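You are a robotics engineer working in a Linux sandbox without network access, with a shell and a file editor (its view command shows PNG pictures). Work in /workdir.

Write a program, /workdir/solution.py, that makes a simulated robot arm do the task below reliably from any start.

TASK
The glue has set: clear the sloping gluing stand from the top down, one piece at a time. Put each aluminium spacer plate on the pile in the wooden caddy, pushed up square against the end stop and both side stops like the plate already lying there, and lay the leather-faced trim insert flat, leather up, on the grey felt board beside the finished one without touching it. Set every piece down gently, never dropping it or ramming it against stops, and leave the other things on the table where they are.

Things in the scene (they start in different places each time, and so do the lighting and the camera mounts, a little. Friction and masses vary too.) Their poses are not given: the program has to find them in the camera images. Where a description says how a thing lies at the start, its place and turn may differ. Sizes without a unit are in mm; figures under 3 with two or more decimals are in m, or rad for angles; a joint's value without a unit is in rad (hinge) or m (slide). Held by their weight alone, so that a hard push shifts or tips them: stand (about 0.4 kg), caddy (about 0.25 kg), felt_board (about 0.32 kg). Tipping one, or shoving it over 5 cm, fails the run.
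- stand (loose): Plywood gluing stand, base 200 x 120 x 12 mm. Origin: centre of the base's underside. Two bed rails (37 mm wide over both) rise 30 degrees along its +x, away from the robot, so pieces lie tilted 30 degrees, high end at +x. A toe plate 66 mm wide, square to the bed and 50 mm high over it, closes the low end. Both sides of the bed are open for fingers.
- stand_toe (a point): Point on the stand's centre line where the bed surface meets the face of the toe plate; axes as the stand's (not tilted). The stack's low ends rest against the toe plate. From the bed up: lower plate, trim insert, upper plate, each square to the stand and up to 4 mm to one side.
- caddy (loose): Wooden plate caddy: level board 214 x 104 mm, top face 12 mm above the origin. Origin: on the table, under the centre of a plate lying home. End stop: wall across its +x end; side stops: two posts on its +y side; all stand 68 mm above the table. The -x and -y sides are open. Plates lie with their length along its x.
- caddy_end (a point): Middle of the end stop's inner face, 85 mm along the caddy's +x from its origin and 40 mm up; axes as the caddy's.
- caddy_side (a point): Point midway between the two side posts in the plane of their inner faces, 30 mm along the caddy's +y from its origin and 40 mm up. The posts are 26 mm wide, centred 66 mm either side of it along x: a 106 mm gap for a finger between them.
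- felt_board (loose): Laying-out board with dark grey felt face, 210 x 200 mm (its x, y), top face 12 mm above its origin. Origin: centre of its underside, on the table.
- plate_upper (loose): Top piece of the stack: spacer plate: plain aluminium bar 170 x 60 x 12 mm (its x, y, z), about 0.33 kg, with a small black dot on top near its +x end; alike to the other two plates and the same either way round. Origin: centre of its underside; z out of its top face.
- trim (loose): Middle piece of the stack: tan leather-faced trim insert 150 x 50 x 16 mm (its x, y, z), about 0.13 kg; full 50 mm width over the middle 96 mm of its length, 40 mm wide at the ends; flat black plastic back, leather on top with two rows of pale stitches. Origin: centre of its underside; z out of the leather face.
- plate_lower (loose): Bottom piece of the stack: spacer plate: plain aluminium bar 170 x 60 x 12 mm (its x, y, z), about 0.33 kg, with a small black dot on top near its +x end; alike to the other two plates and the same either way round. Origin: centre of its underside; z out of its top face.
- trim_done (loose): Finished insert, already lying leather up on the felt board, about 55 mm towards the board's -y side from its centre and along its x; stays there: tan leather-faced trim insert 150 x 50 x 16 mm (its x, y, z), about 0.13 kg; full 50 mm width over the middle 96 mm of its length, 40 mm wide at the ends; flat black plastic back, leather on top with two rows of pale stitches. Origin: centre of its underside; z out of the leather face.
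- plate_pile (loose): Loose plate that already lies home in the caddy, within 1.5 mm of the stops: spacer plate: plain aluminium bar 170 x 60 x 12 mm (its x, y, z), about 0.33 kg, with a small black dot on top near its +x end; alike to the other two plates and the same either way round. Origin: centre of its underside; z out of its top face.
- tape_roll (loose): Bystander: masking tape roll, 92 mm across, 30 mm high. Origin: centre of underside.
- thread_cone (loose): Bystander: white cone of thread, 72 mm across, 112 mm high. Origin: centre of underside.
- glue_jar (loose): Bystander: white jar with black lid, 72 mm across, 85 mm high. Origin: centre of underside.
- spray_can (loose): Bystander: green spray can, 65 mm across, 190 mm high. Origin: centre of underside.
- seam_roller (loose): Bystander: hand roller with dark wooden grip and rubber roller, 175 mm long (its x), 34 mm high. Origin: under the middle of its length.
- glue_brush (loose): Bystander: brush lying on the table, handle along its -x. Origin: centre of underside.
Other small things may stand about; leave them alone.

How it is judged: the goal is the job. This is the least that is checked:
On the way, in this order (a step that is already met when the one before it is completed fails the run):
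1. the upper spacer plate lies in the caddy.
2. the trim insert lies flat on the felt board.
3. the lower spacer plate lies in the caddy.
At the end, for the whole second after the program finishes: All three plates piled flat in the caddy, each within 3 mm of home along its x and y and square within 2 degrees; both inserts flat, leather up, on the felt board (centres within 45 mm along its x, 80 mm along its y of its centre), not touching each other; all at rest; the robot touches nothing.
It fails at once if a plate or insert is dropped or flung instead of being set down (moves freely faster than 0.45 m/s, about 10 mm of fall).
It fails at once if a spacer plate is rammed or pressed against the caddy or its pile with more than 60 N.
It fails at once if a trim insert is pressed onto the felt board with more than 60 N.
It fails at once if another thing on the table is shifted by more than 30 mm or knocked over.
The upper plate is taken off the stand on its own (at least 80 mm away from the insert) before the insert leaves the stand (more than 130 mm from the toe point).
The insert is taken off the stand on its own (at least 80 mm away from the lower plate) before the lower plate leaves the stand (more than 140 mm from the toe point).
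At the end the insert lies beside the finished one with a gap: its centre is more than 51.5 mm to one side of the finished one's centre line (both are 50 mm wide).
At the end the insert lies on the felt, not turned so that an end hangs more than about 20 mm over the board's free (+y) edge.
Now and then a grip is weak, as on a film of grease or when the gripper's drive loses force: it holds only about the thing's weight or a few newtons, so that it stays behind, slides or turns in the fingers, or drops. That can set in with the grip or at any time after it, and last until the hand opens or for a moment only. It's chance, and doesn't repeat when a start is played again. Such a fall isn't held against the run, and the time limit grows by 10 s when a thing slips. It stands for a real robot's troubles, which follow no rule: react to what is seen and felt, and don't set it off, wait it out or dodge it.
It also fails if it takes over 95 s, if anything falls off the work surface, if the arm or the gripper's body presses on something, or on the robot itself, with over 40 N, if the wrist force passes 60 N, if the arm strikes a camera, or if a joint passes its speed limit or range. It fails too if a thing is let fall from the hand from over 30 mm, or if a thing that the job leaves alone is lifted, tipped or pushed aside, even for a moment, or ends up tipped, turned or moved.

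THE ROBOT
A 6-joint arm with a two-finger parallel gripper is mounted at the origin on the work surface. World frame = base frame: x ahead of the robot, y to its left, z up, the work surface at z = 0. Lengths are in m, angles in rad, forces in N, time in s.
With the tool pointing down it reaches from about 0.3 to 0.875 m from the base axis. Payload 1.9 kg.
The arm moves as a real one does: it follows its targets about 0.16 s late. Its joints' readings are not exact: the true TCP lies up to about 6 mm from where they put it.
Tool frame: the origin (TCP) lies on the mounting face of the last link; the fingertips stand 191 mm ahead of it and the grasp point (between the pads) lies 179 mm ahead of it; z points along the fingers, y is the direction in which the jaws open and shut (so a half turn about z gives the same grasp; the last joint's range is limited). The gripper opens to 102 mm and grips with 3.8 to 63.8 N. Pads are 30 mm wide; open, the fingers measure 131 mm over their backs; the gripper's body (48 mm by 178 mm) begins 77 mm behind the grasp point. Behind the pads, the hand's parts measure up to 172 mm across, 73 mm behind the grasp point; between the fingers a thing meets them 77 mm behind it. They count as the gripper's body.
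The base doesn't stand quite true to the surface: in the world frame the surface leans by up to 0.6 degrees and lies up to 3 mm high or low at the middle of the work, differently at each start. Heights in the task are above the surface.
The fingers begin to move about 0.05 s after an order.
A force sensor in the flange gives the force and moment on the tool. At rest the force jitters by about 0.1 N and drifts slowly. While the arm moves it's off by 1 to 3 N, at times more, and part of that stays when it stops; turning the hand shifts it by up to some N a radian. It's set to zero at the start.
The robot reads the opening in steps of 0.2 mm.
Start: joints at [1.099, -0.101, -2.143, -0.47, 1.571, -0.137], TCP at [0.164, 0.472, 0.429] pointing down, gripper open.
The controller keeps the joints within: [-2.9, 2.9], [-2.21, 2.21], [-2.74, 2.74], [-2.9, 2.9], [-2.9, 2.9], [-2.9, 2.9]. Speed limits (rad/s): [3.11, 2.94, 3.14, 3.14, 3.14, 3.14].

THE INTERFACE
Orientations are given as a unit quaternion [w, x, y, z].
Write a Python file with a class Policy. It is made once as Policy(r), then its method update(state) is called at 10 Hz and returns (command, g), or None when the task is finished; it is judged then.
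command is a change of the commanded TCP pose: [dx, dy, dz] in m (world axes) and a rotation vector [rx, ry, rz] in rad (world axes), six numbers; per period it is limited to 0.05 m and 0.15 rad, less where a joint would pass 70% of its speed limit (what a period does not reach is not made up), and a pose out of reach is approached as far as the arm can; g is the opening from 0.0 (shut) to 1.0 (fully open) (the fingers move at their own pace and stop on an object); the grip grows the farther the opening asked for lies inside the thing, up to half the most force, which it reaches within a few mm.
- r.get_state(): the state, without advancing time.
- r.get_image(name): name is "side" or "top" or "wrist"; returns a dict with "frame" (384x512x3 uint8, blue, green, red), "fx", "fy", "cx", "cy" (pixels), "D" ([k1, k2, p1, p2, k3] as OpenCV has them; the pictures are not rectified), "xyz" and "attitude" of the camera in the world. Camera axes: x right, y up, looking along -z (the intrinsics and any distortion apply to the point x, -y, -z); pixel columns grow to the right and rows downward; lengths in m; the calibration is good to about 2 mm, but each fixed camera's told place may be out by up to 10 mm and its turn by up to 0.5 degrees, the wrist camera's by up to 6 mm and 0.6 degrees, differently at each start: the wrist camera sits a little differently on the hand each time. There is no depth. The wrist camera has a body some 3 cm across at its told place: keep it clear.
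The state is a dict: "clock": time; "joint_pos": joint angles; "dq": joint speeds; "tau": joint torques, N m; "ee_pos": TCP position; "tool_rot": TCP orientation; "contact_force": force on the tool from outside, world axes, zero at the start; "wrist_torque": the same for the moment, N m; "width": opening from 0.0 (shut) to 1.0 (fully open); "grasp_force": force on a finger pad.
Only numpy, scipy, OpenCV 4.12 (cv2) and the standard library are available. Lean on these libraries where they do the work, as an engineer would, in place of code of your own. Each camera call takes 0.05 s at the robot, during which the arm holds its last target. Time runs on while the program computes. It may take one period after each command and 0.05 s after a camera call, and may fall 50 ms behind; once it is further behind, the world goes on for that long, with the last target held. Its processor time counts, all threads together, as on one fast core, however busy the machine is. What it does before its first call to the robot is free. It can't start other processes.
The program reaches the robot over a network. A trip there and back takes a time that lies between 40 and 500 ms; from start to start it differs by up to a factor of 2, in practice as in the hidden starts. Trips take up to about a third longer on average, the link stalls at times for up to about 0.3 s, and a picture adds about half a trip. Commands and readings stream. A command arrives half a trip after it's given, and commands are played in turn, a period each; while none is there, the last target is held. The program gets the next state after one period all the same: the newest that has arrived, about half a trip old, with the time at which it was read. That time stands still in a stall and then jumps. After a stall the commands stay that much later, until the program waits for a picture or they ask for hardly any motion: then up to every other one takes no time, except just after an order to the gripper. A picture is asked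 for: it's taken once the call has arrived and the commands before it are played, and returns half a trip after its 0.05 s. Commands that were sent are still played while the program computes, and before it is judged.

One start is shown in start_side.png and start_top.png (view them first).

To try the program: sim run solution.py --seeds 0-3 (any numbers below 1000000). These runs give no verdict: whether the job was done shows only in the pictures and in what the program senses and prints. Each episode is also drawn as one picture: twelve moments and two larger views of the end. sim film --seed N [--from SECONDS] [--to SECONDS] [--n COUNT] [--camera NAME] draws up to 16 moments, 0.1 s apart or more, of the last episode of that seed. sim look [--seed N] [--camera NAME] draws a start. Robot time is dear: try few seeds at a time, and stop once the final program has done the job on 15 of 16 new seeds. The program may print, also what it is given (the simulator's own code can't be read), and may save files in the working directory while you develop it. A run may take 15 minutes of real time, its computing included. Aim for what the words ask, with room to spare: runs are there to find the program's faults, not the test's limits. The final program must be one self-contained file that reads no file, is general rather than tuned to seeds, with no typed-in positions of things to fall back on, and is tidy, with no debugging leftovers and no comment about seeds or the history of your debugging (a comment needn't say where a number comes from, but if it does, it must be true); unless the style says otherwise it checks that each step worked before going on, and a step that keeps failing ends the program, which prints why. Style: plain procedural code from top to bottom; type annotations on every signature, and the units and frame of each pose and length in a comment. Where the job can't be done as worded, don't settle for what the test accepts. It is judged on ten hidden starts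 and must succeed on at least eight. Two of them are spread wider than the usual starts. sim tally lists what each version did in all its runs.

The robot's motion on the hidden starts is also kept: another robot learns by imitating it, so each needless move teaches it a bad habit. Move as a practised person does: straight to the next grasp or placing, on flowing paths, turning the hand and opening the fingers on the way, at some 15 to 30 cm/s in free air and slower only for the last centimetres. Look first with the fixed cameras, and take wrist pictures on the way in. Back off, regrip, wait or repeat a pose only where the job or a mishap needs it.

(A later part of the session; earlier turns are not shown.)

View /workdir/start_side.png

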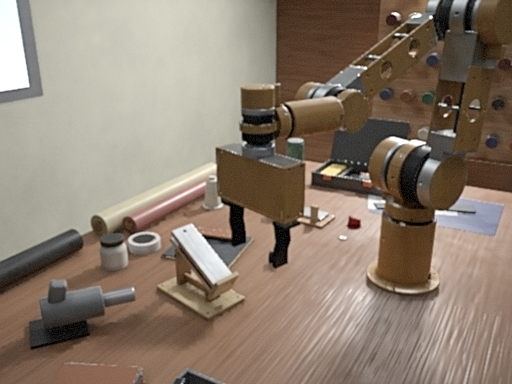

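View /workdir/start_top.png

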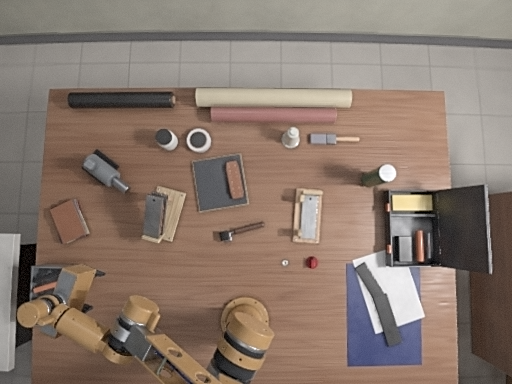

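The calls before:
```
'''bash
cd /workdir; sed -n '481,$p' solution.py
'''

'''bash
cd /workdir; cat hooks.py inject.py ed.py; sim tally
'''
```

```text
        found += [(match(rough_view, rough_model, frame[None], 0.006)[0], frame)
                  for frame in best_apart(frames, match(rough_view, rough_model, frames, 0.006), 0.04, 3)]
    found.sort(key=lambda result: -result[0])
    fits = sorted((fit_stray(view, piece, frame, 0.008) for _, frame in found[:7]), key=lambda result: -result[1])
    # Fits that fall on the same place in the picture are of one thing: the surest stands for it.
    centres = pixels(projector(view), np.array([frame[:3, 3] for frame, _ in fits]))
    return [fits[k] for k in range(len(fits)) if (np.linalg.norm(centres[:k] - centres[k], axis=1) > 28).all()]


# ---------------------------------------------------------------------------------------------------- arm

FULL_OPENING = 0.102   # m
PERIOD = 0.1           # s
FAST, BRISK, NEAR, SLOW = 0.27, 0.18, 0.08, 0.03   # fingertip speeds, m/s
TURN_RATE = 0.7        # rad/s


@dataclass
class Arm:
    robot: Any
    state: dict
    target: Array                      # commanded hand pose, world, m
    opening: float = FULL_OPENING      # commanded gap between the pads, m
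    holding: Optional[float] = None    # width of the piece in the fingers, m
    grip: Optional[Array] = None       # hand pose in that piece's frame, m
    forces: deque = field(default_factory=lambda: deque(maxlen=3))   # latest wrist forces, world, N
    told_mount: Optional[Array] = None   # wrist camera as the robot tells it, hand frame, m
    true_mount: Optional[Array] = None   # wrist camera as its sight of the fingers puts it, hand frame, m


def hand_pose(state: dict) -> Array:
    """World pose (m) of the hand, by the joints' readings."""
    return told_pose(state["ee_pos"], state["tool_rot"]) @ HAND


def fold_room(hand: Array) -> float:
    """How far (m) the fourth joint stays outside the elbow's tightest fold, with the hand at a world pose."""
    up = hand[:3, 2]
    # Link sizes in m, fitted to the joints' readings: fingertips to fifth joint 0.240, the arm's sideways offset
    # 0.068, fifth to fourth joint 0.211, shoulder height 0.287. Folded, the fourth joint is 0.143 from the shoulder.
    wrist = hand[:3, 3] + 0.240 * up
    azimuth = np.arctan2(wrist[1], wrist[0]) - np.arcsin(0.068 / max(np.hypot(*wrist[:2]), 0.1))
    outward = np.array([np.cos(azimuth), np.sin(azimuth), 0])
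    lean = np.arctan2(-up @ outward, up[2])
    return float(np.hypot(max(wrist @ outward - 0.211 * np.cos(lean), 0), wrist[2] - 0.211 * np.sin(lean) - 0.287)) - 0.15


def reachable(hand: Array) -> Array:
    """A world hand pose, leant outwards about the fingertips as far as the elbow's tightest fold needs."""
    across = np.array([-hand[1, 3], hand[0, 3], 0]) / np.hypot(*hand[:2, 3])

    def leant(angle: float) -> Array:
        return pose(*hand[:3, 3], across * angle) @ pose(turn=turn_of(hand))

    if fold_room(hand) >= 0:
        return hand
    if fold_room(leant(0.8)) < 0:
        raise Failure("a place is too near the base to be reached")
    return leant(brentq(lambda angle: fold_room(leant(angle)), 0, 0.8, xtol=1e-4))


def polar(hand: Array) -> Array:
    """A world hand pose as radius (m), azimuth (rad), height (m), and yaw, pitch and roll (rad)."""
    azimuth = np.arctan2(hand[1, 3], hand[0, 3])
    angles = Rotation.from_matrix((pose(turn=(0, 0, -azimuth)) @ hand)[:3, :3]).as_euler("ZYX")
    return np.r_[np.hypot(*hand[:2, 3]), azimuth, hand[2, 3], angles + (azimuth, 0, 0)]


def from_polar(knot: Array) -> Array:
    """The world hand pose (m) that polar() gives this row for."""
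    radius, azimuth, height = knot[:3]
    turn = Rotation.from_euler("ZYX", knot[3:]).as_rotvec()
    return pose(radius * np.cos(azimuth), radius * np.sin(azimuth), height, turn)


def on_the_way(start: Array, end: Array, distance: float, height: float) -> Array:
    """World hand pose a horizontal distance (m) along the way between two others, at least at a height (m)."""
    knot = polar(start) + min(distance / max(level_gap(start, end), MM), 0.5) * (polar(end) - polar(start))
    knot[2] = max(knot[2], height)
    return from_polar(knot)


def path(start: Array, legs: Sequence[tuple[Array, float]]) -> list[Array]:
    """World hand poses, one a period, along legs of (world pose, speed in m/s) that curve around the base,
    with the corners, the start and the stop rounded off."""
    knots = np.array([polar(start), *(polar(reachable(hand)) for hand, _ in legs)])
    steps = np.diff(knots, axis=0)
    steps[:, 1] *= (knots[1:, 0] + knots[:-1, 0]) / 2
    spans = np.maximum(np.linalg.norm(steps[:, :3], axis=1) / [speed for _, speed in legs],
                       np.linalg.norm(steps[:, 3:], axis=1) / TURN_RATE)   # s
    times = np.r_[0, np.cumsum(spans + 1e-6)]
    window, half = np.hanning(13)[1:-1], 0.2   # the smoothing window and half its length, s
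    moments = np.linspace(-0.6 * half, times[-1] + half, int(np.ceil((times[-1] + 1.6 * half) / PERIOD)) + 1)[1:]
    spread = moments[:, None] + np.linspace(-half, half, len(window))
    smooth = np.stack([np.interp(spread, times, column) @ window / window.sum() for column in knots.T], axis=1)
    return [from_polar(knot) for knot in smooth]


def check_hold(arm: Arm) -> None:
    """Notice when the fingers have closed past the piece that they held."""
    gap = arm.state["width"] * FULL_OPENING   # m
    if arm.holding is not None and gap < arm.holding - 4 * MM and arm.state["grasp_force"] < 1:
        arm.holding = None
        raise Mishap("it slipped out of the fingers")


def step(arm: Arm, hand: Array) -> Steps:
    """Command a world hand pose (m) for one period."""
    check_hold(arm)
    before, after = arm.target @ inverse(HAND), hand @ inverse(HAND)
    arm.target = hand
    yield np.r_[after[:3, 3] - before[:3, 3], turn_of(after @ inverse(before))]
    arm.forces.append(np.array(arm.state["contact_force"]))


def move(arm: Arm, *legs: tuple[Array, float], guard: float = np.inf) -> Steps:
    """Follow legs of (world hand pose, speed in m/s); give up if the wrist force changes by more than guard (N)."""
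    rest = np.array(arm.state["contact_force"])
    for hand in path(arm.target, legs):
        if np.linalg.norm(arm.state["contact_force"] - rest) > guard:
            yield from step(arm, hand_pose(arm.state) @ pose(z=0.005))
            raise Mishap("something was in the way")
        yield from step(arm, reachable(hand))


def feel(arm: Arm, directions: Array, gap: float, overtravel: float, touch: float) -> Steps:
    """Close a gap (m) along each of some world directions, ever slower, until it pushes back with a touch (N) or
    an overtravel (m) is used up. Returns whether every direction was felt."""
    rest = np.mean(arm.forces, axis=0)
    gaps, felt = np.full(len(directions), gap), np.zeros(len(directions), bool)
    clock, waited = -1.0, 0
    while waited < 4:   # periods that the arm and the news of it lag behind
        felt |= directions @ (rest - arm.state["contact_force"]) > touch
        if felt.all():
            return True
        going = ~felt & (gaps > -overtravel)
        fresh, clock = arm.state["clock"] > clock, arm.state["clock"]   # no news comes while the link stalls
        strides = np.maximum(0.35 * gaps, 0.35 * MM) * going * fresh    # m
        gaps -= strides
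        waited += not going.any()
        yield from step(arm, pose(*strides @ directions) @ arm.target)
    return False


def close_fingers(arm: Arm, width: float) -> Steps:
    """Grip a piece of a width (m) and check that it is held firmly."""
    arm.opening = width - 0.012
    for _ in range(16):
        yield from step(arm, arm.target)
        if arm.state["grasp_force"] > 20 and abs(arm.state["width"] * FULL_OPENING - width) < 3 * MM:
            arm.holding = width
            return
    raise Mishap("the fingers got no firm hold")


def open_fingers(arm: Arm, opening: float) -> Steps:
    """Open to a gap (m) and wait until the fingers have let go."""
    arm.holding, arm.opening = None, opening
    for _ in range(20):
        yield from step(arm, arm.target)
        if arm.state["grasp_force"] < 1 and arm.state["width"] * FULL_OPENING > opening - 0.017:
            return
    raise Failure("the fingers do not open")


def calibrate_camera(arm: Arm) -> None:
    """Find where the wrist camera sits on the resting hand from its picture of the fingers."""
    view, hand = make_view(arm.robot.get_image("wrist")), hand_pose(arm.state)
    fingers = finger_outline(arm.state["width"] * FULL_OPENING)
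    seen, share = fit(view, fingers, search(view, fingers, hand, 0.012, 0, MM, 1.5 * MM), (5, 5, 5, 0.01, 0.01, 0.4))
    if share < GOOD_FIT:
        raise Failure("the wrist camera does not show the fingers")
    arm.told_mount, arm.true_mount = inverse(hand) @ view.camera, inverse(seen) @ view.camera


def wrist_view(arm: Arm) -> tuple[View, Array]:
    """A wrist picture with the gripper ruled out, and the world pose (m) of the hand when it was taken."""
    view = make_view(arm.robot.get_image("wrist"))
    arm.state = arm.robot.get_state()
    hand = view.camera @ inverse(arm.told_mount)
    gripper = np.array([BODY_SEEN, *finger_solids(arm.state["width"] * FULL_OPENING)])
    return masked(view._replace(camera=hand @ arm.true_mount), hand @ gripper), hand


# ---------------------------------------------------------------------------------------------------- the job

TIP_HEIGHT = 0.0025     # m, fingertips above the underside of a gripped piece, clear of what it lies on
TRAVEL_HEIGHT = 0.15    # m above the table: over everything but the spray can and the top of the stand
HIGH_HEIGHT = 0.21      # m above the table: over those too
TRIES = 5               # for each piece


@dataclass
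class Scene:
    """World poses (m), as last seen."""
    stand: Array
    caddy: Array
    felt: Array
    finished: Array
    can: Array                 # where the top camera saw it, moved along with the fixture nearest to it
    caddy_clear: bool = False  # whether the caddy has been measured with no plate held in front of it


def update_fixture(scene: Scene, name: str, frame: Array) -> None:
    """Take a new world pose (m) for "stand", "caddy" or "felt", and move along what was placed by it."""
    change = frame @ inverse(getattr(scene, name))
    if name == min(("stand", "caddy", "felt"), key=lambda other: level_gap(getattr(scene, other), scene.can)):
        scene.can = change @ scene.can
    if name == "felt":
        scene.finished = change @ scene.finished
    setattr(scene, name, frame)


def home_of(scene: Scene, piece: Piece) -> Array:
    """World pose (m) at which a piece is to lie."""
    if piece.pile is not None:
        return scene.caddy @ pose(z=piece.pile)
    x, y = (inverse(scene.felt) @ scene.finished)[:2, 3]   # felt board frame, m
    return scene.felt @ pose(np.clip(x, -0.015, 0.015), np.clip(y + 0.080, 0.0, 0.070), 0.012)


def other_pieces(scene: Scene, piece: Piece) -> list[tuple[Model, Array]]:
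    """Models and world poses (m) of the plates and inserts other than the one being moved."""
    turn = [other.name for other in PIECES].index(piece.name)
    return [(PLATE, scene.caddy @ pose(z=0.012)), (TRIM, scene.finished),
            *((other.model, home_of(scene, other)) for other in PIECES[:turn]),
            *((other.model, scene.stand @ other.on_stand) for other in PIECES[turn + 1:])]


def clearance(scene: Scene, piece: Piece, hand: Array, opening: float) -> float:
    """Least distance (m; below zero for an overlap) from the gripper, at a world hand pose and an opening (m),
    to all known things but the piece being moved."""
    lattice = grid(around(1, 1), around(1, 0.25), around(1, 0.5))
    points = np.concatenate([mapped(hand @ box, lattice) for box in (BODY, *finger_solids(opening))])   # world, m
    boxes = np.concatenate([scene.stand @ STAND.solids, [scene.stand @ RAILS], scene.caddy @ CADDY.solids,
                            scene.felt @ FELT.solids,
                            *(frame @ model.solids for model, frame in other_pieces(scene, piece))])
    beyond = np.array([(np.abs(mapped(inverse(box), points)) - 1) * np.linalg.norm(box[:3, :3], axis=0) for box in boxes])
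    from_can = np.maximum(np.linalg.norm(points[:, :2] - scene.can[:2, 3], axis=1) - CAN_RADIUS, points[:, 2] - CAN_HEIGHT)
    return float(min(beyond.max(axis=2).min(), from_can.min()))


def choose_grip(scene: Scene, piece: Piece, lying: Array) -> tuple[Array, float]:
    """Hand pose (m, the piece's frame) and opening (m) for a piece lying at a world pose: square on its middle,
    unless the gripper would then touch something, here or at the piece's home."""
    arriving = home_of(scene, piece) @ pose(-0.003, -0.004)
    choices = grid((0.028, 0.014, 0.007), around(18 * DEG, 6 * DEG), around(0.03, 0.01))   # spare opening m, lean rad, shift m
    options = []
    for spare, lean, shift in choices[np.argsort(np.abs(choices) @ (-2, 0.1, 1))]:
        grip = inverse(lying) @ reachable(lying @ pose(shift, 0, TIP_HEIGHT, (0, lean, 0)))
        grip[2, 3] += 0.012 * abs(grip[2, 0])   # the lower corners of leaning fingertips keep their height
        room = min(clearance(scene, piece, lying @ grip, piece.width + spare),
                   clearance(scene, piece, arriving @ grip, piece.width + 0.02))
        if room > 1.5 * MM:
            return grip, piece.width + spare
        options.append((room, grip, piece.width + spare))
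    return max(options, key=lambda option: option[0])[1:]


def survey(arm: Arm) -> Scene:
    """Look at the table with the top camera and at the fingers with the wrist camera."""
    view = make_view(arm.robot.get_image("top"))
    stand, caddy, felt = find_fixtures(view)
    scene = Scene(stand, caddy, felt, felt @ FINISHED_ON_FELT, find_can(view))
    calibrate_camera(arm)
    return scene


def look_on_stand(arm: Arm, scene: Scene, piece: Piece, first: bool) -> Steps:
    """Go to the stand and measure the topmost piece. Returns its world pose (m), or None if it is not in its place."""
    look = scene.stand @ BED @ pose(0.078, 0, 0.11)
    arm.opening = piece.width + 0.028
    rise = [] if first else [(on_the_way(arm.target, look, 0.03, TRAVEL_HEIGHT), FAST)]
    yield from move(arm, *rise, (look, FAST))
    # The piece may lie a little to one side, so only its ends help to place the stand.
    stacked = placed(piece.on_stand, piece.model)
    ends = picked(stacked, (np.abs(stacked.along[:, 1]) > 0.99) & np.isin(stacked.cues, (GREY, TAN)))
    doubt = (5, 5, 5, 0.5, 0.5, 3)
    view, _ = wrist_view(arm)
    stand, share = locate(view, joined(STAND, stacked), joined(STAND, ends), scene.stand, 0.033 if first else 0.021, doubt)
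    if share < GOOD_FIT:   # from farther off, and without counting on the piece
        yield from move(arm, (look @ pose(z=0.05), BRISK))
        view, _ = wrist_view(arm)
        stand, share = locate(view, STAND, STAND, scene.stand, 0.051, doubt)
    if share < GOOD_FIT:
        raise Failure("the wrist camera does not find the stand")
    if first:   # the top camera's error is much the same for everything on the table
        shift = pose(*stand[:3, 3] - scene.stand[:3, 3])
        update_fixture(scene, "caddy", shift @ scene.caddy)
        update_fixture(scene, "felt", shift @ scene.felt)
    update_fixture(scene, "stand", stand)
    guess = search(view, piece.model, stand @ piece.on_stand, 0.009, 3 * DEG, MM, 2 * MM)
    lying, share = fit(view, piece.model, guess, (3, 3, 1, 0.3, 0.3, 2))
    return lying if share >= GOOD_FIT else None


def over_home(scene: Scene, piece: Piece, grip: Array) -> Array:
    """World hand pose (m) at which a piece, held by a grip (m, its frame), is measured against its home.
    A plate is held where it hides the pile, whose edges look just like its own, but not the end stop."""
    camera_aft = 0.085 - mapped(grip, WRIST_CAMERA)[0]   # m, behind a plate's far end
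    return home_of(scene, piece) @ pose(0.001 - 0.4 * camera_aft, 0.002, 0.095 - (piece.pile or 0.024)) @ grip


def pick_and_carry(arm: Arm, scene: Scene, piece: Piece, lying: Array) -> Steps:
    """Grip a piece lying at a world pose (m) and bring it over its home."""
    grip, arm.opening = choose_grip(scene, piece, lying)
    above = pose(*lying[:3, 2] * 0.02) @ lying @ grip
    yield from move(arm, (above, BRISK), (lying @ grip, 0.05), guard=12)
    yield from close_fingers(arm, piece.width)
    arm.grip = grip
    hover = over_home(scene, piece, grip)
    on_bed = inverse(scene.stand @ BED) @ lying
    if abs(on_bed[1, 3]) < 0.04 and abs(on_bed[0, 3] - 0.08) < 0.06 and on_bed[2, 3] > -0.01:
        clear = lying @ pose(0.008, 0, max(0.085 - on_bed[2, 3], 0.03)) @ grip   # over the toe plate
        lift, height = [(lying @ pose(0.002, 0, 0.008) @ grip, NEAR), (clear, BRISK)], TRAVEL_HEIGHT
    else:
        height = HIGH_HEIGHT if level_gap(lying, hover) > 0.05 else 0.12
        clear = pose(z=max(height - lying[2, 3], 0.03)) @ lying @ grip
        lift = [(pose(z=0.01) @ arm.target, NEAR), (clear, BRISK)]
    yield from move(arm, *lift, (on_the_way(hover, clear, 0.04, height), FAST), (hover, BRISK))


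def measure_held(view: View, piece: Piece, expected: Array) -> Array:
    """World pose (m) of the piece in the fingers, which can only have slid or turned in the plane of the pads."""
    held, share = fit(view, piece.model, expected, (2, 0.25, 1.5, 0.1, 0.7, 0.5))
    if share < SURE_FIT:
        rows = grid(around(0.04, 0.002), [0], around(0.008, 0.002), [0], around(36 * DEG, 3 * DEG), [0])
        frames = expected @ poses(rows[:, :3], rows[:, 3:])
        guess = frames[np.argmax(match(view, thinned(piece.model, 140), frames, 2 * MM))]
        slid, slid_share = fit(view, piece.model, guess, (3, 0.25, 3, 0.1, 3, 0.5))
        if slid_share > share + 0.1:
            held, share = slid, slid_share
    if share < GOOD_FIT:
        raise Mishap("the camera cannot make out how it sits in the fingers")
    return held


def measure_home(view: View, scene: Scene, piece: Piece, holding: bool) -> bool:
    """Bring the pose of the caddy or the felt board up to date, with the piece held over it or lying there.
    Returns whether it was found."""
    name, model, height_doubt = "felt", FELT, 5.0   # mm
    if piece.pile is not None:
        pile = solid((-85, 85), (-30, 30), (12, piece.pile / MM + (0 if holding else 12)))
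        name, model = "caddy", CADDY._replace(solids=np.array([*CADDY.solids, pile]))
        if holding and scene.caddy_clear:   # a held plate hides too much of the caddy to better its height
            height_doubt = 0.1
    frame, share = locate(view, model, model, getattr(scene, name), 0.024, (5, 5, height_doubt, 0.4, 0.4, 3))
    if share < CLEAR_FIT:
        frame, share = locate(view, model, model, getattr(scene, name), 0.045, (5, 5, 5, 0.4, 0.4, 3))
    if share < CLEAR_FIT:
        return False
    update_fixture(scene, name, frame)
    if piece.pile is None:
        scene.finished = search(view, BARE_TRIM, scene.finished, 0.02, 10 * DEG, 0.002, 0.003)
    else:
        scene.caddy_clear |= not holding
    return True


def set_down(arm: Arm, scene: Scene, piece: Piece) -> Steps:
    """From over its home, lower the held piece into place and let go: a plate first meets the stops, then the pile."""
    view, hand = wrist_view(arm)
    check_hold(arm)
    held = measure_held(view, piece, hand @ inverse(arm.grip))
    arm.grip = grip = inverse(held) @ hand
    if not measure_home(masked(view, held @ piece.model.solids), scene, piece, holding=True):
        raise Mishap("the camera cannot make out where it is to go")
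    home = home_of(scene, piece)
    gap = 0.0 if piece.pile is None else 0.003                             # m short of the stops, in x and in y
    hover = 0.004 if piece.pile is None or scene.caddy_clear else 0.006    # m over the pile or the felt
    yield from move(arm, (home @ pose(-2 * gap, -2 * gap, 0.078 - (piece.pile or 0.024)) @ grip, NEAR),
                    (home @ pose(-1.5 * gap, -1.5 * gap, hover + 0.009) @ grip, 0.14),
                    (home @ pose(-gap, -gap, hover) @ grip, SLOW), guard=10)
    if piece.pile is not None:   # a light caddy may yield without being felt; check_placing has the last word
        yield from feel(arm, home[:3, :2].T, gap, 0.003, 1.1)
    if not (yield from feel(arm, -home[:3, 2:3].T, hover, 0.008, 2.0)):
        raise Mishap("nothing was felt under it")
    yield from open_fingers(arm, piece.width + 0.02)


def check_placing(arm: Arm, scene: Scene, piece: Piece) -> Steps:
    """Rise from a piece just let go and look at it. Returns its world pose (m), or None if it is not seen there."""
    yield from move(arm, (pose(z=0.015) @ arm.target, NEAR), (pose(z=0.07) @ arm.target, BRISK))
    view, _ = wrist_view(arm)
    if not measure_home(view, scene, piece, holding=False):
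        return None
    view = masked(view, scene.caddy @ CADDY.solids[1:])   # the stops
    guess = search(view, piece.model, home_of(scene, piece), 0.009, 4 * DEG, MM, 2 * MM)
    lying, share = fit(view, piece.model, guess, (3, 3, 1.5, 0.3, 0.5, 2))
    return lying if share >= GOOD_FIT else None


def is_home(scene: Scene, piece: Piece, lying: Array) -> bool:
    """Whether a piece at a world pose (m) lies as it should, either way round."""
    off = inverse(home_of(scene, piece)) @ lying
    reach, swing = (0.012, 6 * DEG) if piece.pile is None else (0.002, 1.3 * DEG)
    return bool(np.abs(off[:2, 3]).max() < reach and abs(off[1, 0]) < swing
                and abs(off[2, 3]) < 0.005 and off[2, 2] > np.cos(3 * DEG))


def is_other_piece(scene: Scene, piece: Piece, found: Array) -> bool:
    """Whether what was found at a world pose (m) is one of the pieces that look like the one being moved."""
    alike = [inverse(frame) @ found for model, frame in other_pieces(scene, piece)
             if (model is TRIM) == (piece.pile is None)]
    return any(abs(off[0, 3]) < 0.04 and abs(off[1, 3]) < 0.02 and off[2, 3] < 0.006 and abs(off[1, 0]) < 0.2 for off in alike)


def facing_out(lying: Array) -> Array:
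    """A piece's world pose (m), turned end for end if its x axis points towards the base."""
    return lying if lying[:2, 0] @ lying[:2, 3] > 0 else lying @ pose(turn=(0, 0, np.pi))


def look_from(arm: Arm, scene: Scene, piece: Piece, hand: Array) -> Steps:
    """Take the empty hand to a world pose (m), or as near over it as there is room. Returns its picture."""
    while clearance(scene, piece, reachable(hand), FULL_OPENING) < 0.02:
        hand = pose(z=0.02) @ hand
    far = level_gap(arm.target, hand) > 0.06 or abs((inverse(arm.target) @ hand)[1, 0]) > 0.3
    height = HIGH_HEIGHT if far else min(hand[2, 3], arm.target[2, 3] + 0.04)
    legs = [(pose(z=max(height - arm.target[2, 3], 0)) @ arm.target, BRISK)]
    yield from move(arm, *legs, (on_the_way(hand, arm.target, 0.03, height), FAST), (hand, BRISK))
    return wrist_view(arm)[0]


def look_closely(arm: Arm, scene: Scene, piece: Piece, guess: Array) -> Steps:
    """World pose (m) of the piece if it lies close to a guessed one, else None."""
    guess = facing_out(guess)
    view = yield from look_from(arm, scene, piece, guess @ pose(-0.007, 0, 0.10))
    if level_gap(guess, home_of(scene, piece)) < 0.05:
        measure_home(view, scene, piece, holding=False)
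    lying, sure = fit_stray(view, piece, guess, 0.016)
    return lying if sure >= SURE_FIT and not is_other_piece(scene, piece, lying) else None


def find_again(arm: Arm, scene: Scene, piece: Piece, last_seen: Array) -> Steps:
    """Find a piece that is neither in the fingers nor where it should be. Returns its world pose (m)."""
    spot = hand_pose(arm.state)
    yield from open_fingers(arm, piece.width + 0.028)
    for guess in (last_seen, home_of(scene, piece)):
        if level_gap(spot, guess) < 0.07:
            lying = yield from look_closely(arm, scene, piece, guess)
            if lying is not None:
                return lying
            break
    arm.opening = FULL_OPENING
    radius, azimuth = polar(spot)[:2]
    for outwards, sideways in ((0, 0), (-0.1, 0.3), (-0.1, -0.3), (0.1, 0)):   # m, rad
        bearing = azimuth + sideways
        centre = from_polar(np.array([np.clip(radius + outwards, 0.42, 0.72), bearing, 0, bearing, 0, 0]))
        view = yield from look_from(arm, scene, piece, centre @ pose(-0.02, 0, 0.25))
        planes = [centre @ pose(z=z) for z in (0.004, 0.03, 0.06)] + [scene.stand @ piece.on_stand]
        strays = [frame for frame, sure in find_strays(view, piece, planes)
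                  if sure >= 0.55 and frame[2, 2] > 0.6 and not is_other_piece(scene, piece, frame)]
        for guess in strays[:2]:
            lying = yield from look_closely(arm, scene, piece, guess)
            if lying is not None:
                return lying
    raise Failure(f"the {piece.name} is not to be found lying face up")


def put_away(arm: Arm, scene: Scene, piece: Piece, lying: Optional[Array]) -> Steps:
    """Bring a piece home from the world pose (m) at which it lies, or None if that is not known."""
    last_seen = scene.stand @ piece.on_stand
    for attempt in range(TRIES):
        try:
            if arm.holding is not None:   # it is still in the fingers: take a fresh look, from farther back
                back = pose(*home_of(scene, piece)[:3, 0] * -0.02 * (attempt % 2))
                yield from move(arm, (pose(z=0.02) @ arm.target, NEAR), (back @ over_home(scene, piece, arm.grip), BRISK))
            else:
                if lying is None:
                    piece = piece._replace(model=TRIM if piece.pile is None else STRAY_PLATE)
                    lying = yield from find_again(arm, scene, piece, last_seen)
                    if is_home(scene, piece, lying):
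                        return
                last_seen = lying
                yield from pick_and_carry(arm, scene, piece, lying)
            yield from set_down(arm, scene, piece)
            lying = yield from check_placing(arm, scene, piece)
            if lying is not None and is_home(scene, piece, lying):
                return
            print(f"{piece.name}: it does not lie as it should")
        except Mishap as mishap:
            print(f"{piece.name}: {mishap}")
            lying = None
    raise Failure(f"the {piece.name} is not in its place after {TRIES} tries")


def job(arm: Arm) -> Steps:
    scene = survey(arm)
    for piece in PIECES:
        lying = yield from look_on_stand(arm, scene, piece, first=piece is PIECES[0])
        yield from put_away(arm, scene, piece, lying)
    print("done: the stand is clear")


class Policy:
    def __init__(self, r: Any) -> None:
        state = r.get_state()
        self.arm = Arm(r, state, hand_pose(state))
        self.steps = job(self.arm)

    def update(self, state: dict) -> Optional[tuple[Array, float]]:
        self.arm.state = state
        try:
            return next(self.steps), self.arm.opening / FULL_OPENING
        except Failure as failure:
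            print(f"stopped: {failure}")
        except StopIteration:
            pass
        return None
```

```text

import pickle as _pk, os as _os, sys as _sys
np.set_printoptions(precision=1,suppress=True,linewidth=200)
_LOG=[];_NOTES=[];_IMS=[];_P=[None];_M=[None];_TXT=[]
def _say(*a): print('%.1f'%_P[0].arm.state['clock'],*a)
_fit=fit
def fit(view,model,guess,doubt):
    T,q=_fit(view,model,guess,doubt);tag=_sys._getframe(1).f_code.co_name
    if tag in('locate','<listcomp>'):return T,q
    _NOTES.append((tag,len(_IMS)-1,view.camera,view.free,[(tuple(model),T)],q));return T,q
_mh=measure_held
def measure_held(view,piece,expected):
    n=len(_NOTES);T=_mh(view,piece,expected);E=inverse(expected)@T;_say('held',E[:3,3]*1e3,turn_of(E)/DEG);return T
_ih=is_home
def is_home(scene,piece,lying):
    E=inverse(home_of(scene,piece))@lying;ok=_ih(scene,piece,lying);_say('LIES',piece.name,E[:3,3]*1e3,turn_of(E)/DEG,ok);return ok
_feel=feel
def feel(arm,d,gap,*a):
    T=arm.target;M=pose(*gap*d.sum(0))@T;_M[0]=M if _M[0] is None else _M[0];t=arm.state['clock'];f=np.mean(arm.forces,0)
    ok=yield from _feel(arm,d,gap,*a)
    _say('feel',ok,'cmd',d@(arm.target-M)[:3,3]*1e3,'meas',d@(hand_pose(arm.state)-M)[:3,3]*1e3,'F',arm.state['contact_force']-f,'%.1fs'%(arm.state['clock']-t));return ok
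_of=open_fingers
def open_fingers(*a):
    yield from _of(*a);_M[0]=None
_cg=choose_grip
def choose_grip(scene,piece,lying):
    g,o=_cg(scene,piece,lying);_SC.append((dict(scene.__dict__),piece.name,lying,len(_IMS)))
    if abs(g[0,3])>1e-4 or abs(g[2,0])>1e-3 or o<piece.width+.02:_say('grip',g[:3,3]*1e3,turn_of(g)/DEG,o)
    return g,o
_SC=[]
class _R:
    def __init__(s,r): s.r=r
    def get_state(s): return s.r.get_state()
    def get_image(s,n):
        im=s.r.get_image(n);_IMS.append(im);return im
_Base=Policy
class Policy(_Base):
    def __init__(s,r):
        _P[0]=s;n=0
        while True:
            try: s.id='d/run_%03d.pkl'%n;open(s.id,'x').close();break
            except FileExistsError: n+=1
        print(s.id);super().__init__(_R(r));s.k=0
    def update(s,st):
        out=super().update(st);_LOG.append((st,s.arm.target,s.arm.opening,_M[0]))
        if out is None or len(_IMS)>s.k and _os.path.exists('d/safe'):
            s.k=len(_IMS);_pk.dump((_LOG,_NOTES,_IMS),open(s.id,'wb'));_pk.dump((_SC,s.arm.told_mount,s.arm.true_mount),open(s.id+'.sc','wb'))
        if out is None: print('shares',' '.join('%s:%.2f'%(n[0][-5:],n[5]) for n in _NOTES))
        return out

_fs=fit_stray
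def fit_stray(view,piece,guess,reach):
    n=len(_NOTES);T,q=_fs(view,piece,guess,reach);x=_NOTES[-1];del _NOTES[n:];_NOTES.append(('stray',*x[1:4],[(x[4][0][0],T)],q))
    if reach>.01:_say('close',round(q,2),T[:3,3]*1e3,turn_of(T)/DEG)
    return T,q

_loc=locate
def locate(view,a,b,*r):
    T,q=_loc(view,a,b,*r);_NOTES.append((_sys._getframe(1).f_code.co_name,len(_IMS)-1,view.camera,view.free,[(tuple(b),T)],q));return T,q

# test only: let go of pieces in mid-carry without the policy knowing
_B2=Policy
class Policy(_B2):
    def __init__(s,r):
        super().__init__(r);s.plan=dict(PLAN);s.t0=None;s.until=-1;s.cur=None
    def update(s,st):
        out=super().update(st)
        if out is None: return out
        name=_SC[-1][1] if _SC else None
        if s.arm.holding is not None and name in s.plan:
            sc=Scene(**_SC[-1][0]);piece=[p for p in PIECES if p.name==name][0];a,b=_SC[-1][2],home_of(sc,piece)
            if level_gap(s.arm.target,a)>s.plan[name]*level_gap(a,b):
                del s.plan[name];s.until=len(_LOG)+1;_say('INJECT',name)
        return (out[0],(s.arm.opening+.0125+.003)/FULL_OPENING) if len(_LOG)<=s.until else out
s=open('solution.py').read()
def rep(a,b):
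    global s
    assert s.count(a)==1,(s.count(a),a)
    s=s.replace(a,b)
def cut(a,b,new):
    global s
    i=s.index(a);j=s.index(b,i);s=s[:i]+new+s[j:]
def save(): open('solution.py','w').write(s)
version 1, probe.py: 1 runs, on seeds 0; peak wrist force 1 N, highest fall 0 mm, largest shift of a thing to be left alone 0 mm
version 2, probe2.py: 1 runs, on seeds 0; peak wrist force 1 N, highest fall 0 mm, largest shift of a thing to be left alone 0 mm
version 3, dev.py: 1 runs, on seeds 0; peak wrist force 29 N, highest fall 10 mm, largest shift of a thing to be left alone 16 mm
version 4, dev.py: 1 runs, on seeds 0; peak wrist force 22 N, highest fall 0 mm, largest shift of a thing to be left alone 1 mm
version 5, dev.py: 4 runs, on seeds 1-4; peak wrist force 9 N, highest fall 0 mm, largest shift of a thing to be left alone 1 mm
version 6, dev.py: 4 runs, on seeds 8,12,14,99; peak wrist force 61 N, highest fall 0 mm, largest shift of a thing to be left alone 26 mm
version 7, dev_drop.py: 1 runs, on seeds 1; peak wrist force 7 N, highest fall 104 mm, largest shift of a thing to be left alone 27 mm
version 8, dev.py: 1 runs, on seeds 14; peak wrist force 5 N, highest fall 0 mm, largest shift of a thing to be left alone 0 mm
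version 9, dev.py: 4 runs, on seeds 14,20-21,88; peak wrist force 16 N, highest fall 0 mm, largest shift of a thing to be left alone 1 mm
version 10, dev.py: 6 runs, on seeds 200-205; peak wrist force 59 N, highest fall 5 mm, largest shift of a thing to be left alone 1 mm
version 11, dev.py: 4 runs, on seeds 8,203-205; peak wrist force 10 N, highest fall 0 mm, largest shift of a thing to be left alone 0 mm
The program as it stands hasn't run.
```

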